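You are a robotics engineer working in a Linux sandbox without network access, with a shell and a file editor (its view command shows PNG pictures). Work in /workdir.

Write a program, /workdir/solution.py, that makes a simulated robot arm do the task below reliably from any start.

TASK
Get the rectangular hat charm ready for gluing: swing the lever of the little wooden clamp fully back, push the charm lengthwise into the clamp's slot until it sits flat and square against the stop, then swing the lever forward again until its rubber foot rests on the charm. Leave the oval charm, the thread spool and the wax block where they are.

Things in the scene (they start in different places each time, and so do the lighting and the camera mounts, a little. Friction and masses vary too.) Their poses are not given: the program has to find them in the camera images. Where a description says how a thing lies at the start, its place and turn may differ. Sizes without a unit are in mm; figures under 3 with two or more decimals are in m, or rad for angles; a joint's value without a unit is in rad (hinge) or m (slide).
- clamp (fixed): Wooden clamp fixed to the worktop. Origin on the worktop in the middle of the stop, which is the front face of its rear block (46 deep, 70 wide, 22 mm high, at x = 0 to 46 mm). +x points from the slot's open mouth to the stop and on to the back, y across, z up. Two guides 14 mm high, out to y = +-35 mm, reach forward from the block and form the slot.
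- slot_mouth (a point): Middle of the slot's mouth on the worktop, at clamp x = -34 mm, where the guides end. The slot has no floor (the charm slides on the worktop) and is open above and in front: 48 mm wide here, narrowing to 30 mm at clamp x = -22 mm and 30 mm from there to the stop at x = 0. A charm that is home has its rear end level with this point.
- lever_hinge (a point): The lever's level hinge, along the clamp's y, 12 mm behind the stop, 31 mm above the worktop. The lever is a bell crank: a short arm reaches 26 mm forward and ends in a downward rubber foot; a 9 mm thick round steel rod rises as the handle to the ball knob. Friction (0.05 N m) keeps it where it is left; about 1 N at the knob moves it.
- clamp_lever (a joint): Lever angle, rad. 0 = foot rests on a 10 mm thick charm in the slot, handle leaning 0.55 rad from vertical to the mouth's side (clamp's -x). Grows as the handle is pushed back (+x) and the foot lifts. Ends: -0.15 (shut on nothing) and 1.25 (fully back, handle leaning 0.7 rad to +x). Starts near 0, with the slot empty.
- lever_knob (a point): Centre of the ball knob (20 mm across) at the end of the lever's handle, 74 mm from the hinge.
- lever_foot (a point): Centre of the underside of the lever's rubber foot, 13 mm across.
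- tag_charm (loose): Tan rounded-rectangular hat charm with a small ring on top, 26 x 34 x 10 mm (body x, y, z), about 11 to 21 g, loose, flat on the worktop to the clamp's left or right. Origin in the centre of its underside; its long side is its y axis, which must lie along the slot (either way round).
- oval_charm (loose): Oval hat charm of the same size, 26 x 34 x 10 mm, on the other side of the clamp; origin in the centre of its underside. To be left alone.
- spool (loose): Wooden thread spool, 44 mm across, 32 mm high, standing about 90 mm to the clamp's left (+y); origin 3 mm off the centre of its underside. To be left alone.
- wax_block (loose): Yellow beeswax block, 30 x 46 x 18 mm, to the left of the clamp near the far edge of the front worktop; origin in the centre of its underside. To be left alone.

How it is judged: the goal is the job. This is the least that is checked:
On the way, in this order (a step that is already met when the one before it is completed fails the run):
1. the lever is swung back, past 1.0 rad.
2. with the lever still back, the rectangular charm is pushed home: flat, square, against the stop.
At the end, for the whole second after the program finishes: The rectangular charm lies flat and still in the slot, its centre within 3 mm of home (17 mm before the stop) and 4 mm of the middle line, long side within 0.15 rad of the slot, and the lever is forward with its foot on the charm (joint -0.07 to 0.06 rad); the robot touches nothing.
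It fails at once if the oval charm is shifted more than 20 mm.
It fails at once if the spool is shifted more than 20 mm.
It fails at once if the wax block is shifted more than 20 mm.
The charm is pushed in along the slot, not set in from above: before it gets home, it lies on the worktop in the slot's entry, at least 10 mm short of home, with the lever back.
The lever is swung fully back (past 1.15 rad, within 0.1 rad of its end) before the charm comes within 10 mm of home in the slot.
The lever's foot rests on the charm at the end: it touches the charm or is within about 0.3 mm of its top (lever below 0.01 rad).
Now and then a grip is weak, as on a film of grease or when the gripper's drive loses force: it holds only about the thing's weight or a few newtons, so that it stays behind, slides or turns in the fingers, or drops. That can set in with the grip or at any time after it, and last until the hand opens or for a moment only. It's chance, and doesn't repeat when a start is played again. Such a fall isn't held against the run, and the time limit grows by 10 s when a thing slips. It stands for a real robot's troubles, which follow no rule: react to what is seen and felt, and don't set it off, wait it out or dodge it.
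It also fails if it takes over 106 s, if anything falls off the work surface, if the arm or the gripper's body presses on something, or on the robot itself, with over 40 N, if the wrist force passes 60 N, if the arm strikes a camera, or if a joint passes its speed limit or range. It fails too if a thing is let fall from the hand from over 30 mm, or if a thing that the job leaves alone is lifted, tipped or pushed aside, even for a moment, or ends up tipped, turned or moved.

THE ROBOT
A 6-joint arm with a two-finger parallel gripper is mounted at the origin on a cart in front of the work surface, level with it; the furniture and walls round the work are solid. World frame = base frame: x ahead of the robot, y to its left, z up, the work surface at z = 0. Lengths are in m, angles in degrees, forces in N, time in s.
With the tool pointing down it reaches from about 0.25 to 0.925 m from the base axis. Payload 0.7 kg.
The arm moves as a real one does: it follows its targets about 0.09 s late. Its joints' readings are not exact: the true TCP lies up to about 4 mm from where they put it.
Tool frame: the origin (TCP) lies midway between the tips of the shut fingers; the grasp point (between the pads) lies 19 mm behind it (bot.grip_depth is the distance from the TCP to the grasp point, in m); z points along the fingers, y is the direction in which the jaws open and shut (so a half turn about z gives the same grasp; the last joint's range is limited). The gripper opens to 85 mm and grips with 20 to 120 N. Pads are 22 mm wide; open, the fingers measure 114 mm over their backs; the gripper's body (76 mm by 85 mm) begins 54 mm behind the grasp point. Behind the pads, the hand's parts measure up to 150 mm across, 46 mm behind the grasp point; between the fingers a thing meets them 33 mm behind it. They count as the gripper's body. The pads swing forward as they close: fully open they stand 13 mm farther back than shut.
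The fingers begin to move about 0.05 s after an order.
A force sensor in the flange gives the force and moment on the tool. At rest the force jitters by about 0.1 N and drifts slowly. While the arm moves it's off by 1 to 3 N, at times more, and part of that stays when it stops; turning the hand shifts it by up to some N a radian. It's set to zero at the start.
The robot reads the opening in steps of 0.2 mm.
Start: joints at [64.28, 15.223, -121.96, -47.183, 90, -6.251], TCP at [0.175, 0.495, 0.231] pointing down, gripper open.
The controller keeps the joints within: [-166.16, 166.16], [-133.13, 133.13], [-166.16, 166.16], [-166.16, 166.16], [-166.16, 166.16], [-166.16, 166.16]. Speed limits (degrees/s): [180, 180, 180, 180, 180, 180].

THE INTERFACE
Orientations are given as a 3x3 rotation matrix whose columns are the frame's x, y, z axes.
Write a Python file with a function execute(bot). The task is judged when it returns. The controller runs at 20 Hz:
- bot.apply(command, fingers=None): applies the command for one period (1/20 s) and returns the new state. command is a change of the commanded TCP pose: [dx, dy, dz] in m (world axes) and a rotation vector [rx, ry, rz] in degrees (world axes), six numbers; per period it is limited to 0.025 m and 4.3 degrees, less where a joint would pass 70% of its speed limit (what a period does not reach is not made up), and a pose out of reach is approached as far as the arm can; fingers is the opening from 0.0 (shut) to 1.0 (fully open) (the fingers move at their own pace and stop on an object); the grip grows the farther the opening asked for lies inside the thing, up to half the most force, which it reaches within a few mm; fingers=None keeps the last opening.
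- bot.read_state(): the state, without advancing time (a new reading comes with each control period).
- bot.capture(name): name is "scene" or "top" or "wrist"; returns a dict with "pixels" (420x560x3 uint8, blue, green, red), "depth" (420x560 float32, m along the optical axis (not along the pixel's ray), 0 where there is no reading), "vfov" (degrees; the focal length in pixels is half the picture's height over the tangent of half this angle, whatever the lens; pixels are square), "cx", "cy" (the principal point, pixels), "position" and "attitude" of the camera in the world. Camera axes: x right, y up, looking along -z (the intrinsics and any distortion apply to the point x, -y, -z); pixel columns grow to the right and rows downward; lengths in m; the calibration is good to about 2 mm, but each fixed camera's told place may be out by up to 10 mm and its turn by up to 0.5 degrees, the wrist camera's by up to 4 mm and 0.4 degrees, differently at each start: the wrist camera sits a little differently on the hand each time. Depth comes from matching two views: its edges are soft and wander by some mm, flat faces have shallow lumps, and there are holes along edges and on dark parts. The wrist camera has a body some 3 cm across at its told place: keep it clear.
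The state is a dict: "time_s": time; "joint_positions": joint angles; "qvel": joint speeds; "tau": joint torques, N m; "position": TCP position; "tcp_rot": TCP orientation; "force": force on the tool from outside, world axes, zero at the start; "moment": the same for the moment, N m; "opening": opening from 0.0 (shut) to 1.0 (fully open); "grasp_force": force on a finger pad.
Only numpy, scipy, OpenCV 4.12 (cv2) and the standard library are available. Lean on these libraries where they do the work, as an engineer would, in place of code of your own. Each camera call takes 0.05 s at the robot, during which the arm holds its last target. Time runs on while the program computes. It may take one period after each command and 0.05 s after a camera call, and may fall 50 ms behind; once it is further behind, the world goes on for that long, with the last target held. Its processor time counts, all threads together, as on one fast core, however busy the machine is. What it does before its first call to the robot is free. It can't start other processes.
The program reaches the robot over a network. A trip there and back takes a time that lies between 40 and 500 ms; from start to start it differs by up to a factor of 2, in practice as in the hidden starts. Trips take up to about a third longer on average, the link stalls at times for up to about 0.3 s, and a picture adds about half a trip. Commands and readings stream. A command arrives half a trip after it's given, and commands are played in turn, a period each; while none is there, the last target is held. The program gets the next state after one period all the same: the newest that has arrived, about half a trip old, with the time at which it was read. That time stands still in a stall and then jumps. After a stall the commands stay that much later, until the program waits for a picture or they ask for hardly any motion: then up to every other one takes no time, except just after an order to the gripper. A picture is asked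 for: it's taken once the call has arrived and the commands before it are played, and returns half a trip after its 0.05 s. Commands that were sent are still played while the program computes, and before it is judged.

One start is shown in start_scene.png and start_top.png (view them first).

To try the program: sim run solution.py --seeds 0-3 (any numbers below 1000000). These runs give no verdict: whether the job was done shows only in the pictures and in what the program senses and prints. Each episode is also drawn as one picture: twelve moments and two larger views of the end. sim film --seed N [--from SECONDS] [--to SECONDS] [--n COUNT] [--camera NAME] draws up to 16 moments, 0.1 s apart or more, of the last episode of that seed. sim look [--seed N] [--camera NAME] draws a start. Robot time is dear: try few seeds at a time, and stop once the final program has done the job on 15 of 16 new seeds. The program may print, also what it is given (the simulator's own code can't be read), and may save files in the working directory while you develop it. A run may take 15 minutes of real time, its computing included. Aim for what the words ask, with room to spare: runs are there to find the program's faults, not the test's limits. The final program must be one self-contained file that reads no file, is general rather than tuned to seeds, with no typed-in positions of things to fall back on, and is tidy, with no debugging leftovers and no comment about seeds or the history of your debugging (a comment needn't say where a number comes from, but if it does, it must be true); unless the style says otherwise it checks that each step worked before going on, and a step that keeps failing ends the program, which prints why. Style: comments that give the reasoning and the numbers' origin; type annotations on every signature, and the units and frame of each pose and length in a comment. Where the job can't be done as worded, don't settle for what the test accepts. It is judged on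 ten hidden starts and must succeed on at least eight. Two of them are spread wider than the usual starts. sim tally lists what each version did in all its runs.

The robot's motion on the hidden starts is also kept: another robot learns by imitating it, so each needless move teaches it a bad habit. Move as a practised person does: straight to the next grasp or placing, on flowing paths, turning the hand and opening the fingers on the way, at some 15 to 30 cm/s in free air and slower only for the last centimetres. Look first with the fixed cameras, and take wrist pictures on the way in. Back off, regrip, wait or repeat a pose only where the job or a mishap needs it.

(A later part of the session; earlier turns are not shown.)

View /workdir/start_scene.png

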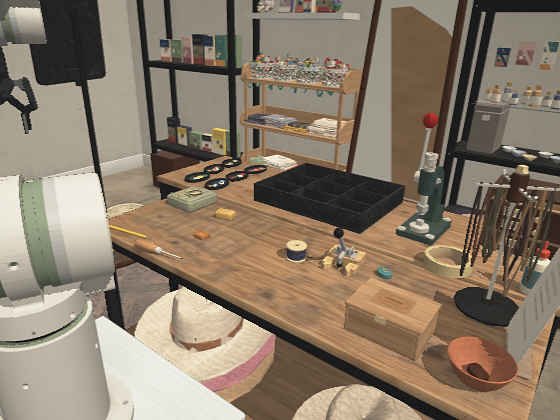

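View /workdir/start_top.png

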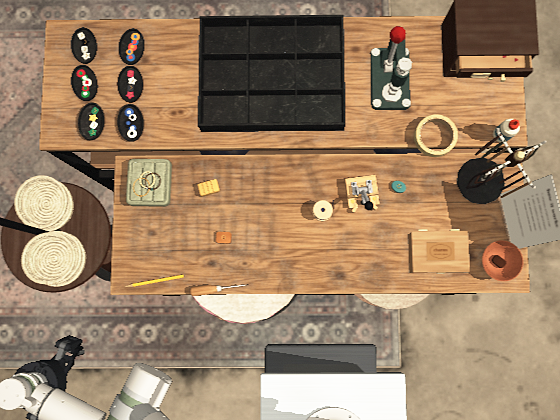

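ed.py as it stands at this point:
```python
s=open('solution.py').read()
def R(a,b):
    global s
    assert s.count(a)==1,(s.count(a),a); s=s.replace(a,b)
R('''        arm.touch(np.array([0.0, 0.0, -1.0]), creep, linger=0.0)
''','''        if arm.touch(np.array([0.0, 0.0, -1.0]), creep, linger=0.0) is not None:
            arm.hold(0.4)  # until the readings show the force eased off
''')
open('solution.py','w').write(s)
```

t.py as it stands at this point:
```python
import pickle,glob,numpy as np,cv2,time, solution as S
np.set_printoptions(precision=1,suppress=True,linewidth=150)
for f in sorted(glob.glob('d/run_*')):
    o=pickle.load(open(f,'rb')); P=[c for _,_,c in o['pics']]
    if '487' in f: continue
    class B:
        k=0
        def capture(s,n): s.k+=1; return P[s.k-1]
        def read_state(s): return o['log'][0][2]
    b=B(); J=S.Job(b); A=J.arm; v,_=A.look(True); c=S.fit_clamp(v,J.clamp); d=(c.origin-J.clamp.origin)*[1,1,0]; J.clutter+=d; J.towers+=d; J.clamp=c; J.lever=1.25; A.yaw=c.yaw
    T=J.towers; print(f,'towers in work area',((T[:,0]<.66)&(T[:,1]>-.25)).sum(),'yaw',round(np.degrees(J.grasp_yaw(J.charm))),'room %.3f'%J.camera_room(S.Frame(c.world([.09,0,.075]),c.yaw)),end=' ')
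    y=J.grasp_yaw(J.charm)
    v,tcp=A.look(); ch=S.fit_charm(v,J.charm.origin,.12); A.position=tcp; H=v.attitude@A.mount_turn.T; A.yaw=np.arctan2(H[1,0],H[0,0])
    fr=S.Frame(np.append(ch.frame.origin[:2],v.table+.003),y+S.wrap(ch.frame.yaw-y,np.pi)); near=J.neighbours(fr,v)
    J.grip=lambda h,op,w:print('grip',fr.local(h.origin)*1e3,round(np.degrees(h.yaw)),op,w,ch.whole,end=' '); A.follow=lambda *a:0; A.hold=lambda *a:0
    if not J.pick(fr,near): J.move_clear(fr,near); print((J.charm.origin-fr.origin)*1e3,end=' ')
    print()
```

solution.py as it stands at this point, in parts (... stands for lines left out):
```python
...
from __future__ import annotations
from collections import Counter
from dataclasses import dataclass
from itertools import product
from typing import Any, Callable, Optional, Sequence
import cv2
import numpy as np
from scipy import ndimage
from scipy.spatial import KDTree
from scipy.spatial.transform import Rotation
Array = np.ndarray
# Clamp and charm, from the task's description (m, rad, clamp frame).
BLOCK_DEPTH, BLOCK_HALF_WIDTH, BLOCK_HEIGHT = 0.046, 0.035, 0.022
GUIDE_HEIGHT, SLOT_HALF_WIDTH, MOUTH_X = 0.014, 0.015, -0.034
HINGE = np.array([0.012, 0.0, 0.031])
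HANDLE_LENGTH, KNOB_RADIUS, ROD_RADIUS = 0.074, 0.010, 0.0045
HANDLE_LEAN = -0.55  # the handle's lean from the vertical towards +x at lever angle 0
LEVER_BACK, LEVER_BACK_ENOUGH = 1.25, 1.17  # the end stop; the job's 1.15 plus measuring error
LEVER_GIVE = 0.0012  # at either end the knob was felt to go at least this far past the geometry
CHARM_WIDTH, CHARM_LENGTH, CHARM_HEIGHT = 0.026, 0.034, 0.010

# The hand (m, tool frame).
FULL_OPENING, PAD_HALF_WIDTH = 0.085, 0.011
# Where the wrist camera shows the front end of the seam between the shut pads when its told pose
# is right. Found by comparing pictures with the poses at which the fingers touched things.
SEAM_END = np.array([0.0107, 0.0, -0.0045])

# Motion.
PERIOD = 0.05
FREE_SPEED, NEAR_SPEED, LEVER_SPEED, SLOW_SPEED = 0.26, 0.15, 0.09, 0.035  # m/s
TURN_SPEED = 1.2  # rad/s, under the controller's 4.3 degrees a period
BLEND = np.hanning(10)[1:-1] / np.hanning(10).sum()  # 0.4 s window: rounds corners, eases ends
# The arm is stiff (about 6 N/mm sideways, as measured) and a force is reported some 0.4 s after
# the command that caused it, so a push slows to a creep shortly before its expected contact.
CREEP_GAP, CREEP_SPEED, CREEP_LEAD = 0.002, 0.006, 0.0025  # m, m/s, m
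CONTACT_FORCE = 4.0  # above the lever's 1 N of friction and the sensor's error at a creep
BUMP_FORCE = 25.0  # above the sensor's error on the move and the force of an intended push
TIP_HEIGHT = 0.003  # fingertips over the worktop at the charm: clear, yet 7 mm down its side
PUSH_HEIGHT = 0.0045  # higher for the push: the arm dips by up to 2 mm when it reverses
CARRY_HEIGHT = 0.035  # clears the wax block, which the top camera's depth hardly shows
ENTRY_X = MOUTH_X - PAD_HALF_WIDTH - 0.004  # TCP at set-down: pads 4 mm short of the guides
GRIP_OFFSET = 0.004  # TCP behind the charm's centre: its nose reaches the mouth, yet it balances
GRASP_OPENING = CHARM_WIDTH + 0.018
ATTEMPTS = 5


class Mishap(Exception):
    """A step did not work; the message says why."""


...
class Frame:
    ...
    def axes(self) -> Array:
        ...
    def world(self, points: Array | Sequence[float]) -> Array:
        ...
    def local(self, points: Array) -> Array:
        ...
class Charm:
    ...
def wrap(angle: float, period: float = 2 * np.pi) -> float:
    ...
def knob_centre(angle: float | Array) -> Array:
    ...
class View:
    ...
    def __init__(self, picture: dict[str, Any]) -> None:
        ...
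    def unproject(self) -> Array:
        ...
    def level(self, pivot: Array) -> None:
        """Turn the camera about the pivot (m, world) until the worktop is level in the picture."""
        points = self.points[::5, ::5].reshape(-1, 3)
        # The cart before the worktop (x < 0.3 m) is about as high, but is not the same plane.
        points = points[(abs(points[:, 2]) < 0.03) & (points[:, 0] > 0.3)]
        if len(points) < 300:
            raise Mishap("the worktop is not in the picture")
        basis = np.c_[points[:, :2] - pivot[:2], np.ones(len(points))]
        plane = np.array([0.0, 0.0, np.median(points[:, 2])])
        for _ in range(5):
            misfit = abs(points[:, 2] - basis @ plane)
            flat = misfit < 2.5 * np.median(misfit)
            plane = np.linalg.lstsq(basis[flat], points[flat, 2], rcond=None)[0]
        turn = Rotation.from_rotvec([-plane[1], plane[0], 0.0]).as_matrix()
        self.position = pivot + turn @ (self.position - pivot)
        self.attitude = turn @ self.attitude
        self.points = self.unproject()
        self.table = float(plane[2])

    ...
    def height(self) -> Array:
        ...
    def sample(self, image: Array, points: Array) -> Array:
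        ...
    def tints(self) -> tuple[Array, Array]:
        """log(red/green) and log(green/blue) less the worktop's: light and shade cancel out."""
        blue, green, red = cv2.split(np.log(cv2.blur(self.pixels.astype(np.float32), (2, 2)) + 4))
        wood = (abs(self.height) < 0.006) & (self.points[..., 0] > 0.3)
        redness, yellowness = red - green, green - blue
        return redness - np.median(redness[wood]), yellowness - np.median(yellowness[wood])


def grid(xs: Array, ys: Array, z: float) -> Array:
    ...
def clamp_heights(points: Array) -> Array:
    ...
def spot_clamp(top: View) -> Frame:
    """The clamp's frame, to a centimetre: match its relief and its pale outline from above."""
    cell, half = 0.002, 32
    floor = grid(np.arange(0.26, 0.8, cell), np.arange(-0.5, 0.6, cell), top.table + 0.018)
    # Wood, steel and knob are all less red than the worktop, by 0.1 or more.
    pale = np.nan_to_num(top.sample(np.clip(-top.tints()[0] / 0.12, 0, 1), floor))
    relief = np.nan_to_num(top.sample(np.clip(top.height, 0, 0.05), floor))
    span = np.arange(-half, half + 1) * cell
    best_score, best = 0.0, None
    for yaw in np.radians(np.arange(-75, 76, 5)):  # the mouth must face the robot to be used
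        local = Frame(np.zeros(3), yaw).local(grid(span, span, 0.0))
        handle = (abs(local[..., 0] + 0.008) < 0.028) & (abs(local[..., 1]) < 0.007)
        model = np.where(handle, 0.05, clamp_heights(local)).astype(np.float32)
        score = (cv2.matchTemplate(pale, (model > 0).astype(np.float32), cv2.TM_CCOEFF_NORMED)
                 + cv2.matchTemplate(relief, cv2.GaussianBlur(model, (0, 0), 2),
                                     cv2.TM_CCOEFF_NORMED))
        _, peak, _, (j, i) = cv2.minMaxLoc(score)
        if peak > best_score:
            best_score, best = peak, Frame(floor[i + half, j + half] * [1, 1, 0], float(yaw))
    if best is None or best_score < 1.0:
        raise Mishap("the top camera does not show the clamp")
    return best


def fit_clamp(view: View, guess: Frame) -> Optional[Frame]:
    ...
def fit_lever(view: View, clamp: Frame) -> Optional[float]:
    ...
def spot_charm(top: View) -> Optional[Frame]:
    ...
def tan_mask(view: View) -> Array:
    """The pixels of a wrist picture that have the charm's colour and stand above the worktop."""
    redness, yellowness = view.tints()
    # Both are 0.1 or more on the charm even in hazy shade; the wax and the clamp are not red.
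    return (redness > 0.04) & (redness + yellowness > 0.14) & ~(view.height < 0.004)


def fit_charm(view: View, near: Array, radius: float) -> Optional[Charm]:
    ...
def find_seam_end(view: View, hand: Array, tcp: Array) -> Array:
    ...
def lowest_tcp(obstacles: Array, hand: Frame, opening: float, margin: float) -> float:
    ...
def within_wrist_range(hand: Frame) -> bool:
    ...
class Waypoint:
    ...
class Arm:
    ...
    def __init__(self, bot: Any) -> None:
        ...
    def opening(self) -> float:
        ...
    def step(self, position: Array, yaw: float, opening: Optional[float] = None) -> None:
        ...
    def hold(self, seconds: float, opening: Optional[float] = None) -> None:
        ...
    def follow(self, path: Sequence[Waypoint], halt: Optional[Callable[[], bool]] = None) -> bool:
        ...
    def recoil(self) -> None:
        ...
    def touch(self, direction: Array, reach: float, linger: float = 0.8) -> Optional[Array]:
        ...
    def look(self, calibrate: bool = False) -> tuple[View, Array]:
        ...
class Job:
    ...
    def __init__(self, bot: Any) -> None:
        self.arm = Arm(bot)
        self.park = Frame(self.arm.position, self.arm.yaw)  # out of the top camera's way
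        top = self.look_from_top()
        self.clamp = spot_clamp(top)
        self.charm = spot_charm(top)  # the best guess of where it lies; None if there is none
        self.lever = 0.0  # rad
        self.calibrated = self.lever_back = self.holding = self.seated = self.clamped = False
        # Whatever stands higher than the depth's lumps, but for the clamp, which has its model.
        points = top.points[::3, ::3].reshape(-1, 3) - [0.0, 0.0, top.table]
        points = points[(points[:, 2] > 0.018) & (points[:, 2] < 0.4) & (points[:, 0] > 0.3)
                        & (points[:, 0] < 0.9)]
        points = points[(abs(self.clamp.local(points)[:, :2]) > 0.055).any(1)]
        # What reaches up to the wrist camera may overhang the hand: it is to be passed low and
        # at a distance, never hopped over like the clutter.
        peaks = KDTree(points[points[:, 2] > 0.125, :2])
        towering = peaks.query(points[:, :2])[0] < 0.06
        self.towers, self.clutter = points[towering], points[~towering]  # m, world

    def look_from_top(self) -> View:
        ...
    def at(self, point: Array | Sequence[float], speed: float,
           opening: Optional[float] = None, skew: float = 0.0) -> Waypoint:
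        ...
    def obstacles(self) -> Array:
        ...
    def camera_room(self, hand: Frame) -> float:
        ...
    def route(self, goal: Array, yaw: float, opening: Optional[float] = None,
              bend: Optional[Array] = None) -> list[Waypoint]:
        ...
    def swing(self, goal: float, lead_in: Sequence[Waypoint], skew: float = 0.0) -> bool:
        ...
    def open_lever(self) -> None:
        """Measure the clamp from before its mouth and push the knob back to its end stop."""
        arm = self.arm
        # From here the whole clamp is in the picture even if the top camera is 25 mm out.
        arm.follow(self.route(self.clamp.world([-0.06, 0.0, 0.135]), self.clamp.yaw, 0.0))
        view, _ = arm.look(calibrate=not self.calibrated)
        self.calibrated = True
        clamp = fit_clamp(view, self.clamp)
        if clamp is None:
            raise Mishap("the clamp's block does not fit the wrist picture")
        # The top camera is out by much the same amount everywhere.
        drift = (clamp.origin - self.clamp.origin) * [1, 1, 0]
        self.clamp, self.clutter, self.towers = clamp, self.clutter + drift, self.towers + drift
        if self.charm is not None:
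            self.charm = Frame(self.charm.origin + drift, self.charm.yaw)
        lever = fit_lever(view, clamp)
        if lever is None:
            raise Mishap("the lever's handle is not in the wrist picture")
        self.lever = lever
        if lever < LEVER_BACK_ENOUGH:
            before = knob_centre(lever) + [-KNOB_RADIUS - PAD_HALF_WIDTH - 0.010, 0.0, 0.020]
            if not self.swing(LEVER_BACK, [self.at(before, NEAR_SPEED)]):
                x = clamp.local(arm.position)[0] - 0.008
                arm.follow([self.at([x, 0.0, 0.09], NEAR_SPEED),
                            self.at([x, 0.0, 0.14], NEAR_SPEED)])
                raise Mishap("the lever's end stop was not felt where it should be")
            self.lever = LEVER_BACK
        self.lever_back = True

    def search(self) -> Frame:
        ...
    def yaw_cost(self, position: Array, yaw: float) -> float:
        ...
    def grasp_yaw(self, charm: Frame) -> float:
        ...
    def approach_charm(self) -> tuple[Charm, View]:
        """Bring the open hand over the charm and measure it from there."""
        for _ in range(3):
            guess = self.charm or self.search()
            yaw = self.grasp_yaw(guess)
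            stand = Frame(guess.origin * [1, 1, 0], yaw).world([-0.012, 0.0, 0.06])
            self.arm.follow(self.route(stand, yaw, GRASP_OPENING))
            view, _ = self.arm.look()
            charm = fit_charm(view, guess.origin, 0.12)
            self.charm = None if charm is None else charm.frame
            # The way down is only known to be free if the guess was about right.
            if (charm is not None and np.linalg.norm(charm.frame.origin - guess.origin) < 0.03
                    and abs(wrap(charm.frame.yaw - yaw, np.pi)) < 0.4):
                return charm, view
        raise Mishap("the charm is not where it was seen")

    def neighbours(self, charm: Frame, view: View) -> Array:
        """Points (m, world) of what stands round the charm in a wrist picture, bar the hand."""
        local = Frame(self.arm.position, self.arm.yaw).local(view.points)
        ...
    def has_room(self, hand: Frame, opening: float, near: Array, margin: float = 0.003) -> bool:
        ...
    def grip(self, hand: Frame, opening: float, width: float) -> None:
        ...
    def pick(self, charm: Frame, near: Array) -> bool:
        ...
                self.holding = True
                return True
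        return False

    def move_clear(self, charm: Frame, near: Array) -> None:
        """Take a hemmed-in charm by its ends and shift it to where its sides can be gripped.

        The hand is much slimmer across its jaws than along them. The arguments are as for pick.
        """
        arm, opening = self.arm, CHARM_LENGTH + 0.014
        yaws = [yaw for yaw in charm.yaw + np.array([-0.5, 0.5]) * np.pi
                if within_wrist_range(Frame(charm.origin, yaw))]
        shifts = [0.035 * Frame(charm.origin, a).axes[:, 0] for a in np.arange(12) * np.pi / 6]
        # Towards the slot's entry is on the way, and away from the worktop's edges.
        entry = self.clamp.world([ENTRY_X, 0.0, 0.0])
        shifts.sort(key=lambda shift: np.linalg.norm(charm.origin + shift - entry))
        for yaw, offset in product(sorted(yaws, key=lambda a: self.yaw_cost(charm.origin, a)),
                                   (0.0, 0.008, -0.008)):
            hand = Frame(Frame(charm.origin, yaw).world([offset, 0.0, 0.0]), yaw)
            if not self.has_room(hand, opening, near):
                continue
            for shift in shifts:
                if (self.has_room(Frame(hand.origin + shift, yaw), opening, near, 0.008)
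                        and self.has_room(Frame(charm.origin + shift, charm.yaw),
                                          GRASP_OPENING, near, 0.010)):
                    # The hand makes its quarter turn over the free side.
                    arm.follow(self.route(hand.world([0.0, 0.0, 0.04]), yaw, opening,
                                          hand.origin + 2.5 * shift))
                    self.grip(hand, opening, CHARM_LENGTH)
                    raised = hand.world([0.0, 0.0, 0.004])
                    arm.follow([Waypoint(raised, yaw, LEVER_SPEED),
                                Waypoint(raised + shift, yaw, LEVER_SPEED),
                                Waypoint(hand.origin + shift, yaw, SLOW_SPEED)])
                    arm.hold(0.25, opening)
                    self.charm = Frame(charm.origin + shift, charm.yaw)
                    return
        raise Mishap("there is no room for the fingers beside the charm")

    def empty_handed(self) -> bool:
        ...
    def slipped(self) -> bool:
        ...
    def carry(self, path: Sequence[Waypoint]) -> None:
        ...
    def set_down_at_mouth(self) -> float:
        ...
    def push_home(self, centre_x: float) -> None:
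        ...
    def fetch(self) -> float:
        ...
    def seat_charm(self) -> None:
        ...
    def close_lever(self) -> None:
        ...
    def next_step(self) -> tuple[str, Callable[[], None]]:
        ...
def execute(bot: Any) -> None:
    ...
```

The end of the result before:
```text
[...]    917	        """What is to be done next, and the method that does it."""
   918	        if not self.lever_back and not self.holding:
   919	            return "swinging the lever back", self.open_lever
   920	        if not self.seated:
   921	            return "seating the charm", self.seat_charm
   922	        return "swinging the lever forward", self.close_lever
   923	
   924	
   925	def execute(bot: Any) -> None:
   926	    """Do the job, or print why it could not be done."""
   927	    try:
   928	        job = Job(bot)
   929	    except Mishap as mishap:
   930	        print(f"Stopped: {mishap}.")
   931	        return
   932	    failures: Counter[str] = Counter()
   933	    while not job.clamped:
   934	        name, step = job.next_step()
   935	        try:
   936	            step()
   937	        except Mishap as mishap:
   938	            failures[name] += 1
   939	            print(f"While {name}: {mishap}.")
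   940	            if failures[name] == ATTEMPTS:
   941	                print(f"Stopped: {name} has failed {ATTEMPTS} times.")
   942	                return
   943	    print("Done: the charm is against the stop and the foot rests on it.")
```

```bash
cd /workdir; cat > ed.py <<'E'
s=open('solution.py').read()
def R(a,b,n=1):
    global s
    assert s.count(a)==n,(s.count(a),a); s=s.replace(a,b)
R('''        # The cart before the worktop (x < 0.3 m) is about as high, but is not the same plane.
''','')
R("(points[:, 0] > 0.3)]","(points[:, 0] > ROBOT_ZONE)]")
R("(self.points[..., 0] > 0.3)","(self.points[..., 0] > ROBOT_ZONE)")
R('''(points[:, 2] < 0.4) & (points[:, 0] > 0.3)
                        & (points[:, 0] < 0.9)]''','''(points[:, 2] < 0.4)
                        & (points[:, 0] > ROBOT_ZONE) & (points[:, 0] < 0.9)]''')
R("# Motion.\n","ROBOT_ZONE = 0.3  # m, world x: nearer points are the cart or the parked arm, not the furniture\n\n# Motion.\n")
R("than the worktop, by 0.1 or more.","than the worktop.")
R("light and shade cancel out.","these vary little with the light.")
R("Both are 0.1 or more on the charm even in hazy shade;","Both tints are about 0.1 on the charm in hazy shade;")
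R("was felt to go at least this far past","was felt to go about this far past")
R("The hand is much slimmer across its jaws than along them. The arguments are as for pick.","The hand is bulky only along its jaws. The arguments are as for pick.")
R("PERIOD = 0.05\n","PERIOD = 0.05  # s\n")
R("GRASP_OPENING = CHARM_WIDTH + 0.018\n","GRASP_OPENING = CHARM_WIDTH + 0.018  # 9 mm spare a side, yet slim beside the neighbours\n")
R("# Motion.\n","# Motion. Heights and offsets are in m, in the clamp frame.\n")
R('''            self.charm = None if charm is None else charm.frame
            # The way down is only known to be free if the guess was about right.
            if (charm is not None and np.linalg.norm(charm.frame.origin - guess.origin) < 0.03
                    and abs(wrap(charm.frame.yaw - yaw, np.pi)) < 0.4):
                return charm, view
''','''            self.charm = None if charm is None else charm.frame
            # The way down is only known to be free if the guess was about right.
            if (charm is None or np.linalg.norm(charm.frame.origin - guess.origin) > 0.03
                    or abs(wrap(charm.frame.yaw - yaw, np.pi)) > 0.4):
                continue
            # Only the lever can hide part of it from here; elsewhere a wrong size is another thing.
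            if charm.whole or np.linalg.norm(charm.frame.origin - self.clamp.origin) < 0.05:
                return charm, view
            self.charm = None
''')
R('''        # From here the whole clamp is in the picture even if the top camera is 25 mm out.
        arm.follow(self.route(self.clamp.world([-0.06, 0.0, 0.135]), self.clamp.yaw, 0.0))
''','''        # From here the whole clamp is in the picture even if the top camera is 25 mm out.
        stand = self.clamp.world([-0.06, 0.0, self.view_height])
        arm.follow(self.route(stand, self.clamp.yaw, 0.0))
''')
R('''        if clamp is None:
            raise''','''        if clamp is None:
            self.view_height += 0.03  # a wider view next time
            raise''')
R('''        self.lever = 0.0  # rad
''','''        self.lever = 0.0  # rad
        self.view_height = 0.135  # m: TCP over the worktop for the first picture of the clamp
''')
open('solution.py','w').write(s)
E
python3 ed.py; awk 'length>100' solution.py; sed -e 's/^    if best is None or best_score < 1.0:/    print("score %.2f"%best_score,end=" ")\n&/' -e 's/^    if profile\[row\] < 5.*/    print("seam %.1f"%profile[row],end=" ")\n&/' -e 's/^    return None if cut_off or.*/    print("misfit %.2f"%(misfit*1e3),end=" ")\n&/' -e 's/^    return float(angles\[votes.*/    print("votes %d"%votes.max(),end=" ")\n&/' solution.py > sdbg.py; cat > t.py <<'E'
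import pickle,glob,numpy as np, sdbg as S
for f in sorted(glob.glob('d/run_*')):
    o=pickle.load(open(f,'rb')); P=[c for _,_,c in o['pics']]
    class B:
        k=0
        def capture(s,n): s.k+=1; return P[s.k-1]
        def read_state(s): return o['log'][0][2]
    b=B(); J=S.Job(b); A=J.arm; v,_=A.look(True); c=S.fit_clamp(v,J.clamp) or S.Frame(*o['clamp']); S.fit_lever(v,c); b.k=len(P)-3; v,_=A.look();  S.fit_lever(v,c); v,_=A.look();  S.fit_lever(v,c); print(f)
E
python3 t.py; sed -n 240,470p solution.py
```

```text
        """log(red/green) and log(green/blue) less the worktop's: these vary little with the light."""
score 1.58 seam 47.7 misfit 0.46 votes 317 votes 321 votes 238 d/run_444_-97.pkl
score 1.66 seam 52.0 misfit 0.44 votes 345 votes 195 votes 254 d/run_446_-106.pkl
score 1.74 seam 51.8 misfit 0.51 votes 382 votes 344 votes 265 d/run_451_199.pkl
score 1.64 seam 34.2 misfit 0.53 votes 341 votes 299 votes 257 d/run_458_-84.pkl
score 1.25 seam 46.4 misfit 0.52 votes 282 votes 240 votes 276 d/run_481_-38.pkl
score 1.61 seam 45.3 misfit 3.43 votes 351 votes 0 votes 133 d/run_487_-24.pkl
score 1.57 seam 78.5 misfit 0.77 votes 319 votes 262 votes 267 d/run_491_-5.pkl
score 1.70 seam 47.6 misfit 0.59 votes 295 votes 329 votes 238 d/run_502_34.pkl
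score 1.75 seam 38.8 misfit 0.54 votes 325 votes 265 votes 262 d/run_513_141.pkl
score 1.70 seam 54.8 misfit 0.50 votes 327 votes 0 votes 338 d/run_515_-74.pkl
score 1.79 seam 68.3 misfit 0.76 votes 315 votes 381 votes 237 d/run_515_46.pkl
score 1.72 seam 52.9 misfit 0.36 votes 328 votes 315 votes 246 d/run_515_7.pkl
score 1.65 seam 55.1 misfit 0.54 votes 328 votes 394 votes 237 d/run_519_-120.pkl
score 1.66 seam 53.1 misfit 0.38 votes 321 votes 328 votes 256 d/run_531_-27.pkl
score 1.63 seam 52.0 misfit 0.64 votes 293 votes 300 votes 261 d/run_569_-70.pkl
score 1.80 seam 43.5 misfit 0.32 votes 335 votes 377 votes 255 d/run_574_58.pkl
score 1.41 seam 73.4 misfit 0.67 votes 336 votes 398 votes 240 d/run_614_148.pkl
        left, right, rear, front = ((2 * strip.mean(1) - 1) * band for strip in (
            over_table[along][:, abs(g - BLOCK_HALF_WIDTH) < band],
            over_table[along][:, abs(g + BLOCK_HALF_WIDTH) < band],
            over_table[abs(g - BLOCK_DEPTH) < band][:, across].T,
            over_guide[abs(g) < band][:, guides].T))
        turn = (0.2 * np.polyfit(g[along], (left - right) / 2, 1)[0]
                - 0.4 * np.polyfit(g[across], rear, 1)[0]
                + 0.4 * np.polyfit(g[guides], front, 1)[0])
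        shift = [(rear.mean() - front.mean()) / 2,
                 (left - right).mean() / 2 - turn * g[along].mean(), 0.0]
        frame = Frame(frame.world(shift), frame.yaw + float(np.clip(turn, -0.15, 0.15)))
    cut_off = gap[abs(g - BLOCK_DEPTH) < 0.002][:, across].max() > 5  # by the picture's top edge
    misfit = max(abs(edge).mean() for edge in (left, right, rear, front))
    return None if cut_off or misfit > 0.0015 else frame


def fit_lever(view: View, clamp: Frame) -> Optional[float]:
    """The lever angle (rad) that puts the most points on the rod and the knob, if they show."""
    p = clamp.local(view.points.reshape(-1, 3)) - HINGE
    reach = np.hypot(p[:, 0], p[:, 2])
    # Beyond 38 mm from the hinge there is only the handle: the foot ends nearer.
    p = p[(abs(p[:, 1]) < KNOB_RADIUS) & (reach > 0.038) & (reach < 0.087) & (p[:, 2] > 0.02)]
    p = p[::len(p) // 500 + 1]
    angles = np.arange(-0.2, 1.35, 0.004)
    handles = (knob_centre(angles) - HINGE) / HANDLE_LENGTH
    along, square = handles @ p.T, (p ** 2).sum(1)
    to_rod = np.sqrt(np.maximum(square - np.clip(along, 0, None) ** 2, 0)) - ROD_RADIUS
    to_knob = np.sqrt(abs(square - 2 * HANDLE_LENGTH * along + HANDLE_LENGTH ** 2)) - KNOB_RADIUS
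    misfit = np.minimum(np.where(along < HANDLE_LENGTH, to_rod, 1.0), to_knob)
    # A rod lying in front of the points would have hidden them: only its near side counts.
    sight = clamp.local(view.position) - HINGE - p
    facing = (p * sight).sum(1) - along * (handles @ sight.T) > 0
    votes = (np.exp(-(misfit / 0.0012) ** 2) * (facing | (to_knob < to_rod))).sum(1)
    return float(angles[votes.argmax()]) if votes.max() > 25 else None


def spot_charm(top: View) -> Optional[Frame]:
    """The charm from above: the one low patch of its size both redder and yellower than wood."""
    cell = 0.002
    floor = grid(np.arange(0.3, 0.8, cell), np.arange(-0.5, 0.6, cell), top.table + CHARM_HEIGHT)
    tan = cv2.GaussianBlur(np.nan_to_num(top.sample(np.minimum(*top.tints()), floor)), (0, 0), 1)
    height = np.nan_to_num(top.sample(top.height, floor))
    best_score, best = 0.0, None
    for threshold in (0.06, 0.09, 0.12):  # glare fades the charm; a dim light reddens the grain
        labels, _ = ndimage.label(ndimage.binary_fill_holes(tan > threshold))
        for label, box in enumerate(ndimage.find_objects(labels), 1):
            patch = labels[box] == label
            if not 0.5 < patch.sum() * cell ** 2 / (CHARM_WIDTH * CHARM_LENGTH) < 1.6:
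                continue
            points = floor[box][patch]
            variances, axes = np.linalg.eigh(np.cov(points[:, :2].T))
            # A rectangle's side is the root of 12 times its variance.
            misfit = np.linalg.norm(np.sqrt(12 * variances) - [CHARM_WIDTH, CHARM_LENGTH])
            score = tan[box][patch].mean() * (1 - misfit / 0.014)
            if score > max(best_score, 0.04) and np.median(height[box][patch]) < 0.045:
                centre = np.append(points[:, :2].mean(0), CHARM_HEIGHT / 2)
                best_score, best = score, Frame(centre, float(np.arctan2(*axes[::-1, 1])))
    return best


def tan_mask(view: View) -> Array:
    """The pixels of a wrist picture that have the charm's colour and stand above the worktop."""
    redness, yellowness = view.tints()
    # Both tints are about 0.1 on the charm in hazy shade; the wax and the clamp are not red.
    return (redness > 0.04) & (redness + yellowness > 0.14) & ~(view.height < 0.004)


def fit_charm(view: View, near: Array, radius: float) -> Optional[Charm]:
    """The charm's top face in a wrist picture, within a radius (m) of a point (m, world)."""
    mask = tan_mask(view) & ~(np.linalg.norm(view.points - near, axis=-1) > radius)
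    mask = cv2.morphologyEx(mask.astype(np.uint8), cv2.MORPH_OPEN, np.ones((3, 3)))
    mask = cv2.morphologyEx(mask, cv2.MORPH_CLOSE, np.ones((5, 5)))
    labels, _ = ndimage.label(mask)
    best_misfit, best = 0.02, None
    for label, box in enumerate(ndimage.find_objects(labels), 1):
        points = view.points[box][ndimage.binary_fill_holes(labels[box] == label)]
        points = points[np.isfinite(points[:, 2])]
        if len(points) < 250:
            continue
        face = points
        for _ in range(5):  # shed the side faces and the ring
            middle = face.mean(0)
            normal = np.linalg.eigh(np.cov(face.T))[1][:, 0]
            off_plane = abs((points - middle) @ normal)
            face = points[off_plane < max(0.0015, 1.5 * np.median(off_plane))]
        variances, axes = np.linalg.eigh(np.cov(face.T))
        misfit = np.linalg.norm(np.sqrt(12 * variances[1:]) - [CHARM_WIDTH, CHARM_LENGTH])
        if misfit < best_misfit:
            normal = axes[:, 0] * np.sign(axes[:, 0] @ (view.position - middle))
            centre = face.mean(0) - normal * CHARM_HEIGHT / 2
            sag = abs(axes[2]) @ [CHARM_HEIGHT, CHARM_WIDTH, CHARM_LENGTH] / 2
            frame = Frame(centre, float(np.arctan2(axes[1, 2], axes[0, 2])))
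            tilt = float(np.arccos(min(abs(normal[2]), 1.0)))
            best_misfit, best = misfit, Charm(frame, tilt, centre[2] - sag, misfit < 0.007)
    return best


def find_seam_end(view: View, hand: Array, tcp: Array) -> Array:
    """Where (m, tool frame) the picture shows the tip of the dark seam between the shut pads.

    hand is the tool's orientation and tcp its position (m) in the world when it was taken.
    """
    x, y, z = np.moveaxis((view.points - tcp) @ hand, -1, 0)
    side = (abs(z + 0.02) < 0.01) & (abs(x - SEAM_END[0]) < 0.007)
    step = 0.00025
    ys, zs = np.arange(-0.012, 0.012, step), np.arange(-0.028, 0.004, step)
    seam_x, seam_y, grey = SEAM_END[0], 0.0, view.pixels.mean(2)
    for _ in range(2):
        on_pads = side & (abs(y - seam_y) < 0.004)
        if on_pads.sum() < 50:
            raise Mishap("the wrist camera does not show the shut fingers")
        seam_x = float(np.median(x[on_pads]))
        face = view.sample(grey, grid(ys, zs, seam_x)[..., [2, 0, 1]] @ hand.T + tcp)
        face = ndimage.uniform_filter1d(face, 7, axis=0)
        # The seam is about 2.5 mm wide, with a grey pad 3.5 mm (14 steps) to either side.
        contrast = np.minimum(face[:-28], face[28:]) - face[14:-14]
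        profile = contrast[:, zs < -0.012].mean(1)
        row = profile.argmax()
        seam_y = float(ys[14 + row])
    ended = (zs > -0.012) & (contrast[row] < profile[row] / 2)
    if profile[row] < 5 or not ended.any():
        raise Mishap("the wrist camera does not show the fingertips")
    return np.array([seam_x, seam_y, zs[ended][0]])


def lowest_tcp(obstacles: Array, hand: Frame, opening: float, margin: float) -> float:
    """The lowest TCP z (m, world) at which the hand stays over the obstacle points (m, world).

    The hand has the xy and yaw of the frame, the opening (m), and a sideways margin (m).
    """
    x, y, _ = hand.local(obstacles).T
    lowest = -1.0
    # Each part's middle x and y, half length, half width and height over the TCP, from the
    # robot's description and the wrist camera's depth.
    for mid_x, mid_y, length, width, rise in (
            (0.0, 0.0, PAD_HALF_WIDTH, opening / 2 + 0.0145, 0.0),  # fingers
            (0.0, 0.0, 0.020, opening / 2 + 0.032, 0.036),  # their links
            (0.0, 0.0, 0.020, opening / 8 + 0.0645, 0.065),  # knuckles
            (0.0, 0.0, 0.038, 0.032, 0.073),  # body, whose corners are round
            (0.050, 0.010, 0.050, 0.016, 0.125)):  # camera
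        under = (abs(x - mid_x) < length + margin) & (abs(y - mid_y) < width + margin)
        lowest = max(lowest, obstacles[under, 2].max(initial=-1.0) - rise)
    return lowest


# ------------------------------------------------------------------------------------- moving

def within_wrist_range(hand: Frame) -> bool:
    """Whether the last joint, which reads about bearing less yaw and ends at 2.9 rad, allows it."""
    return abs(hand.yaw - np.arctan2(hand.origin[1], hand.origin[0])) < 2.6


@dataclass(frozen=True)
class Waypoint:
    """The end of a leg of a path."""

    position: Array  # m, world
    yaw: float  # rad, world
    speed: float  # m/s along the leg
    opening: Optional[float] = None  # m, ordered as the leg begins


class Arm:
    """Streams smooth paths to the robot and keeps track of the commanded pose."""

    def __init__(self, bot: Any) -> None:
        self.bot = bot
        # The arm is still at rest, so this picture's pose tells how the camera sits on the hand.
        picture = bot.capture("wrist")
        self.state = bot.read_state()
        self.position = np.array(self.state["position"])  # m, world, commanded
        self.rotation = np.array(self.state["tcp_rot"])
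        self.yaw = float(np.arctan2(self.rotation[1, 0], self.rotation[0, 0]))
        self.mount = (picture["position"] - self.position) @ self.rotation  # m, tool frame
        self.mount_turn = self.rotation.T @ picture["attitude"]
        self.mount_error = np.zeros(3)  # m, tool frame: the camera's told place less its true one
        self.states = [self.state]  # one a period
        self.drift = np.array(self.state["force"])  # N, world axes: the sensor's slow offset

    @property
    def opening(self) -> float:
        """The gap (m) last reported between the pads."""
        return self.state["opening"] * FULL_OPENING

    def step(self, position: Array, yaw: float, opening: Optional[float] = None) -> None:
        """Command a position (m, world), a yaw (rad) and an opening (m) for one period."""
        rotation = Frame(position, yaw).axes * [1, -1, -1]
        turn = Rotation.from_matrix(rotation @ self.rotation.T).as_rotvec(degrees=True)
        fingers = None if opening is None else opening / FULL_OPENING
        self.state = self.bot.apply([*(position - self.position), *turn], fingers)
        self.position, self.yaw, self.rotation = np.array(position), float(yaw), rotation
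        self.states.append(self.state)
        self.drift = self.drift + np.clip(self.state["force"] - self.drift, -0.3, 0.3)

    def hold(self, seconds: float, opening: Optional[float] = None) -> None:
        """Stay put while the fingers go to an opening (m)."""
        for _ in range(round(seconds / PERIOD)):
            self.step(self.position, self.yaw, opening)

    def follow(self, path: Sequence[Waypoint], halt: Optional[Callable[[], bool]] = None) -> bool:
        """Flow through the waypoints; brake and return False as soon as halt() says so."""
        poses = np.array([[*self.position, self.yaw]] + [[*w.position, w.yaw] for w in path])
        legs = np.diff(poses, axis=0)
        durations = np.maximum(np.linalg.norm(legs[:, :3], axis=1) / [w.speed for w in path],
                               abs(legs[:, 3]) / TURN_SPEED) + 1e-6
        times = np.append(0.0, np.cumsum(durations))
        ticks = np.arange(2 - len(BLEND), np.ceil(times[-1] / PERIOD) + len(BLEND)) * PERIOD
        track = np.stack([np.convolve(np.interp(ticks, times, column), BLEND, "valid")
                          for column in poses.T], -1)
        # Blending delays the path by half its window; the orders to the fingers go with it.
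        current = np.searchsorted(times[1:-1], ticks[len(BLEND) // 2:][:len(track)])
        for tick, (pose, leg) in enumerate(zip(track, current)):
            orders = [w.opening for w in path[:leg + 1] if w.opening is not None]
            opening = orders[-1] if orders else None
            self.step(pose[:3], pose[3], opening)
            if np.linalg.norm(self.state["force"] - self.drift) > BUMP_FORCE:
                self.recoil()
                raise Mishap("the hand met something on its way")
            if halt is not None and halt():
                for ahead in (0.8, 1.4, 1.8, 2.0):  # ever shorter steps along the same track
                    *position, yaw = (np.interp(tick + ahead, np.arange(len(track)), column)
                                      for column in track.T)
                    self.step(np.array(position), yaw)
                return False
        return True

    def recoil(self) -> None:
        """Go back to where the hand was shortly before a bump, and let the force die away."""
        free = self.states[-6:][0]["position"]
        steps = int(np.linalg.norm(free - self.position) / (FREE_SPEED * PERIOD)) + 1
        for position in np.linspace(self.position, free, steps + 1)[1:]:
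```

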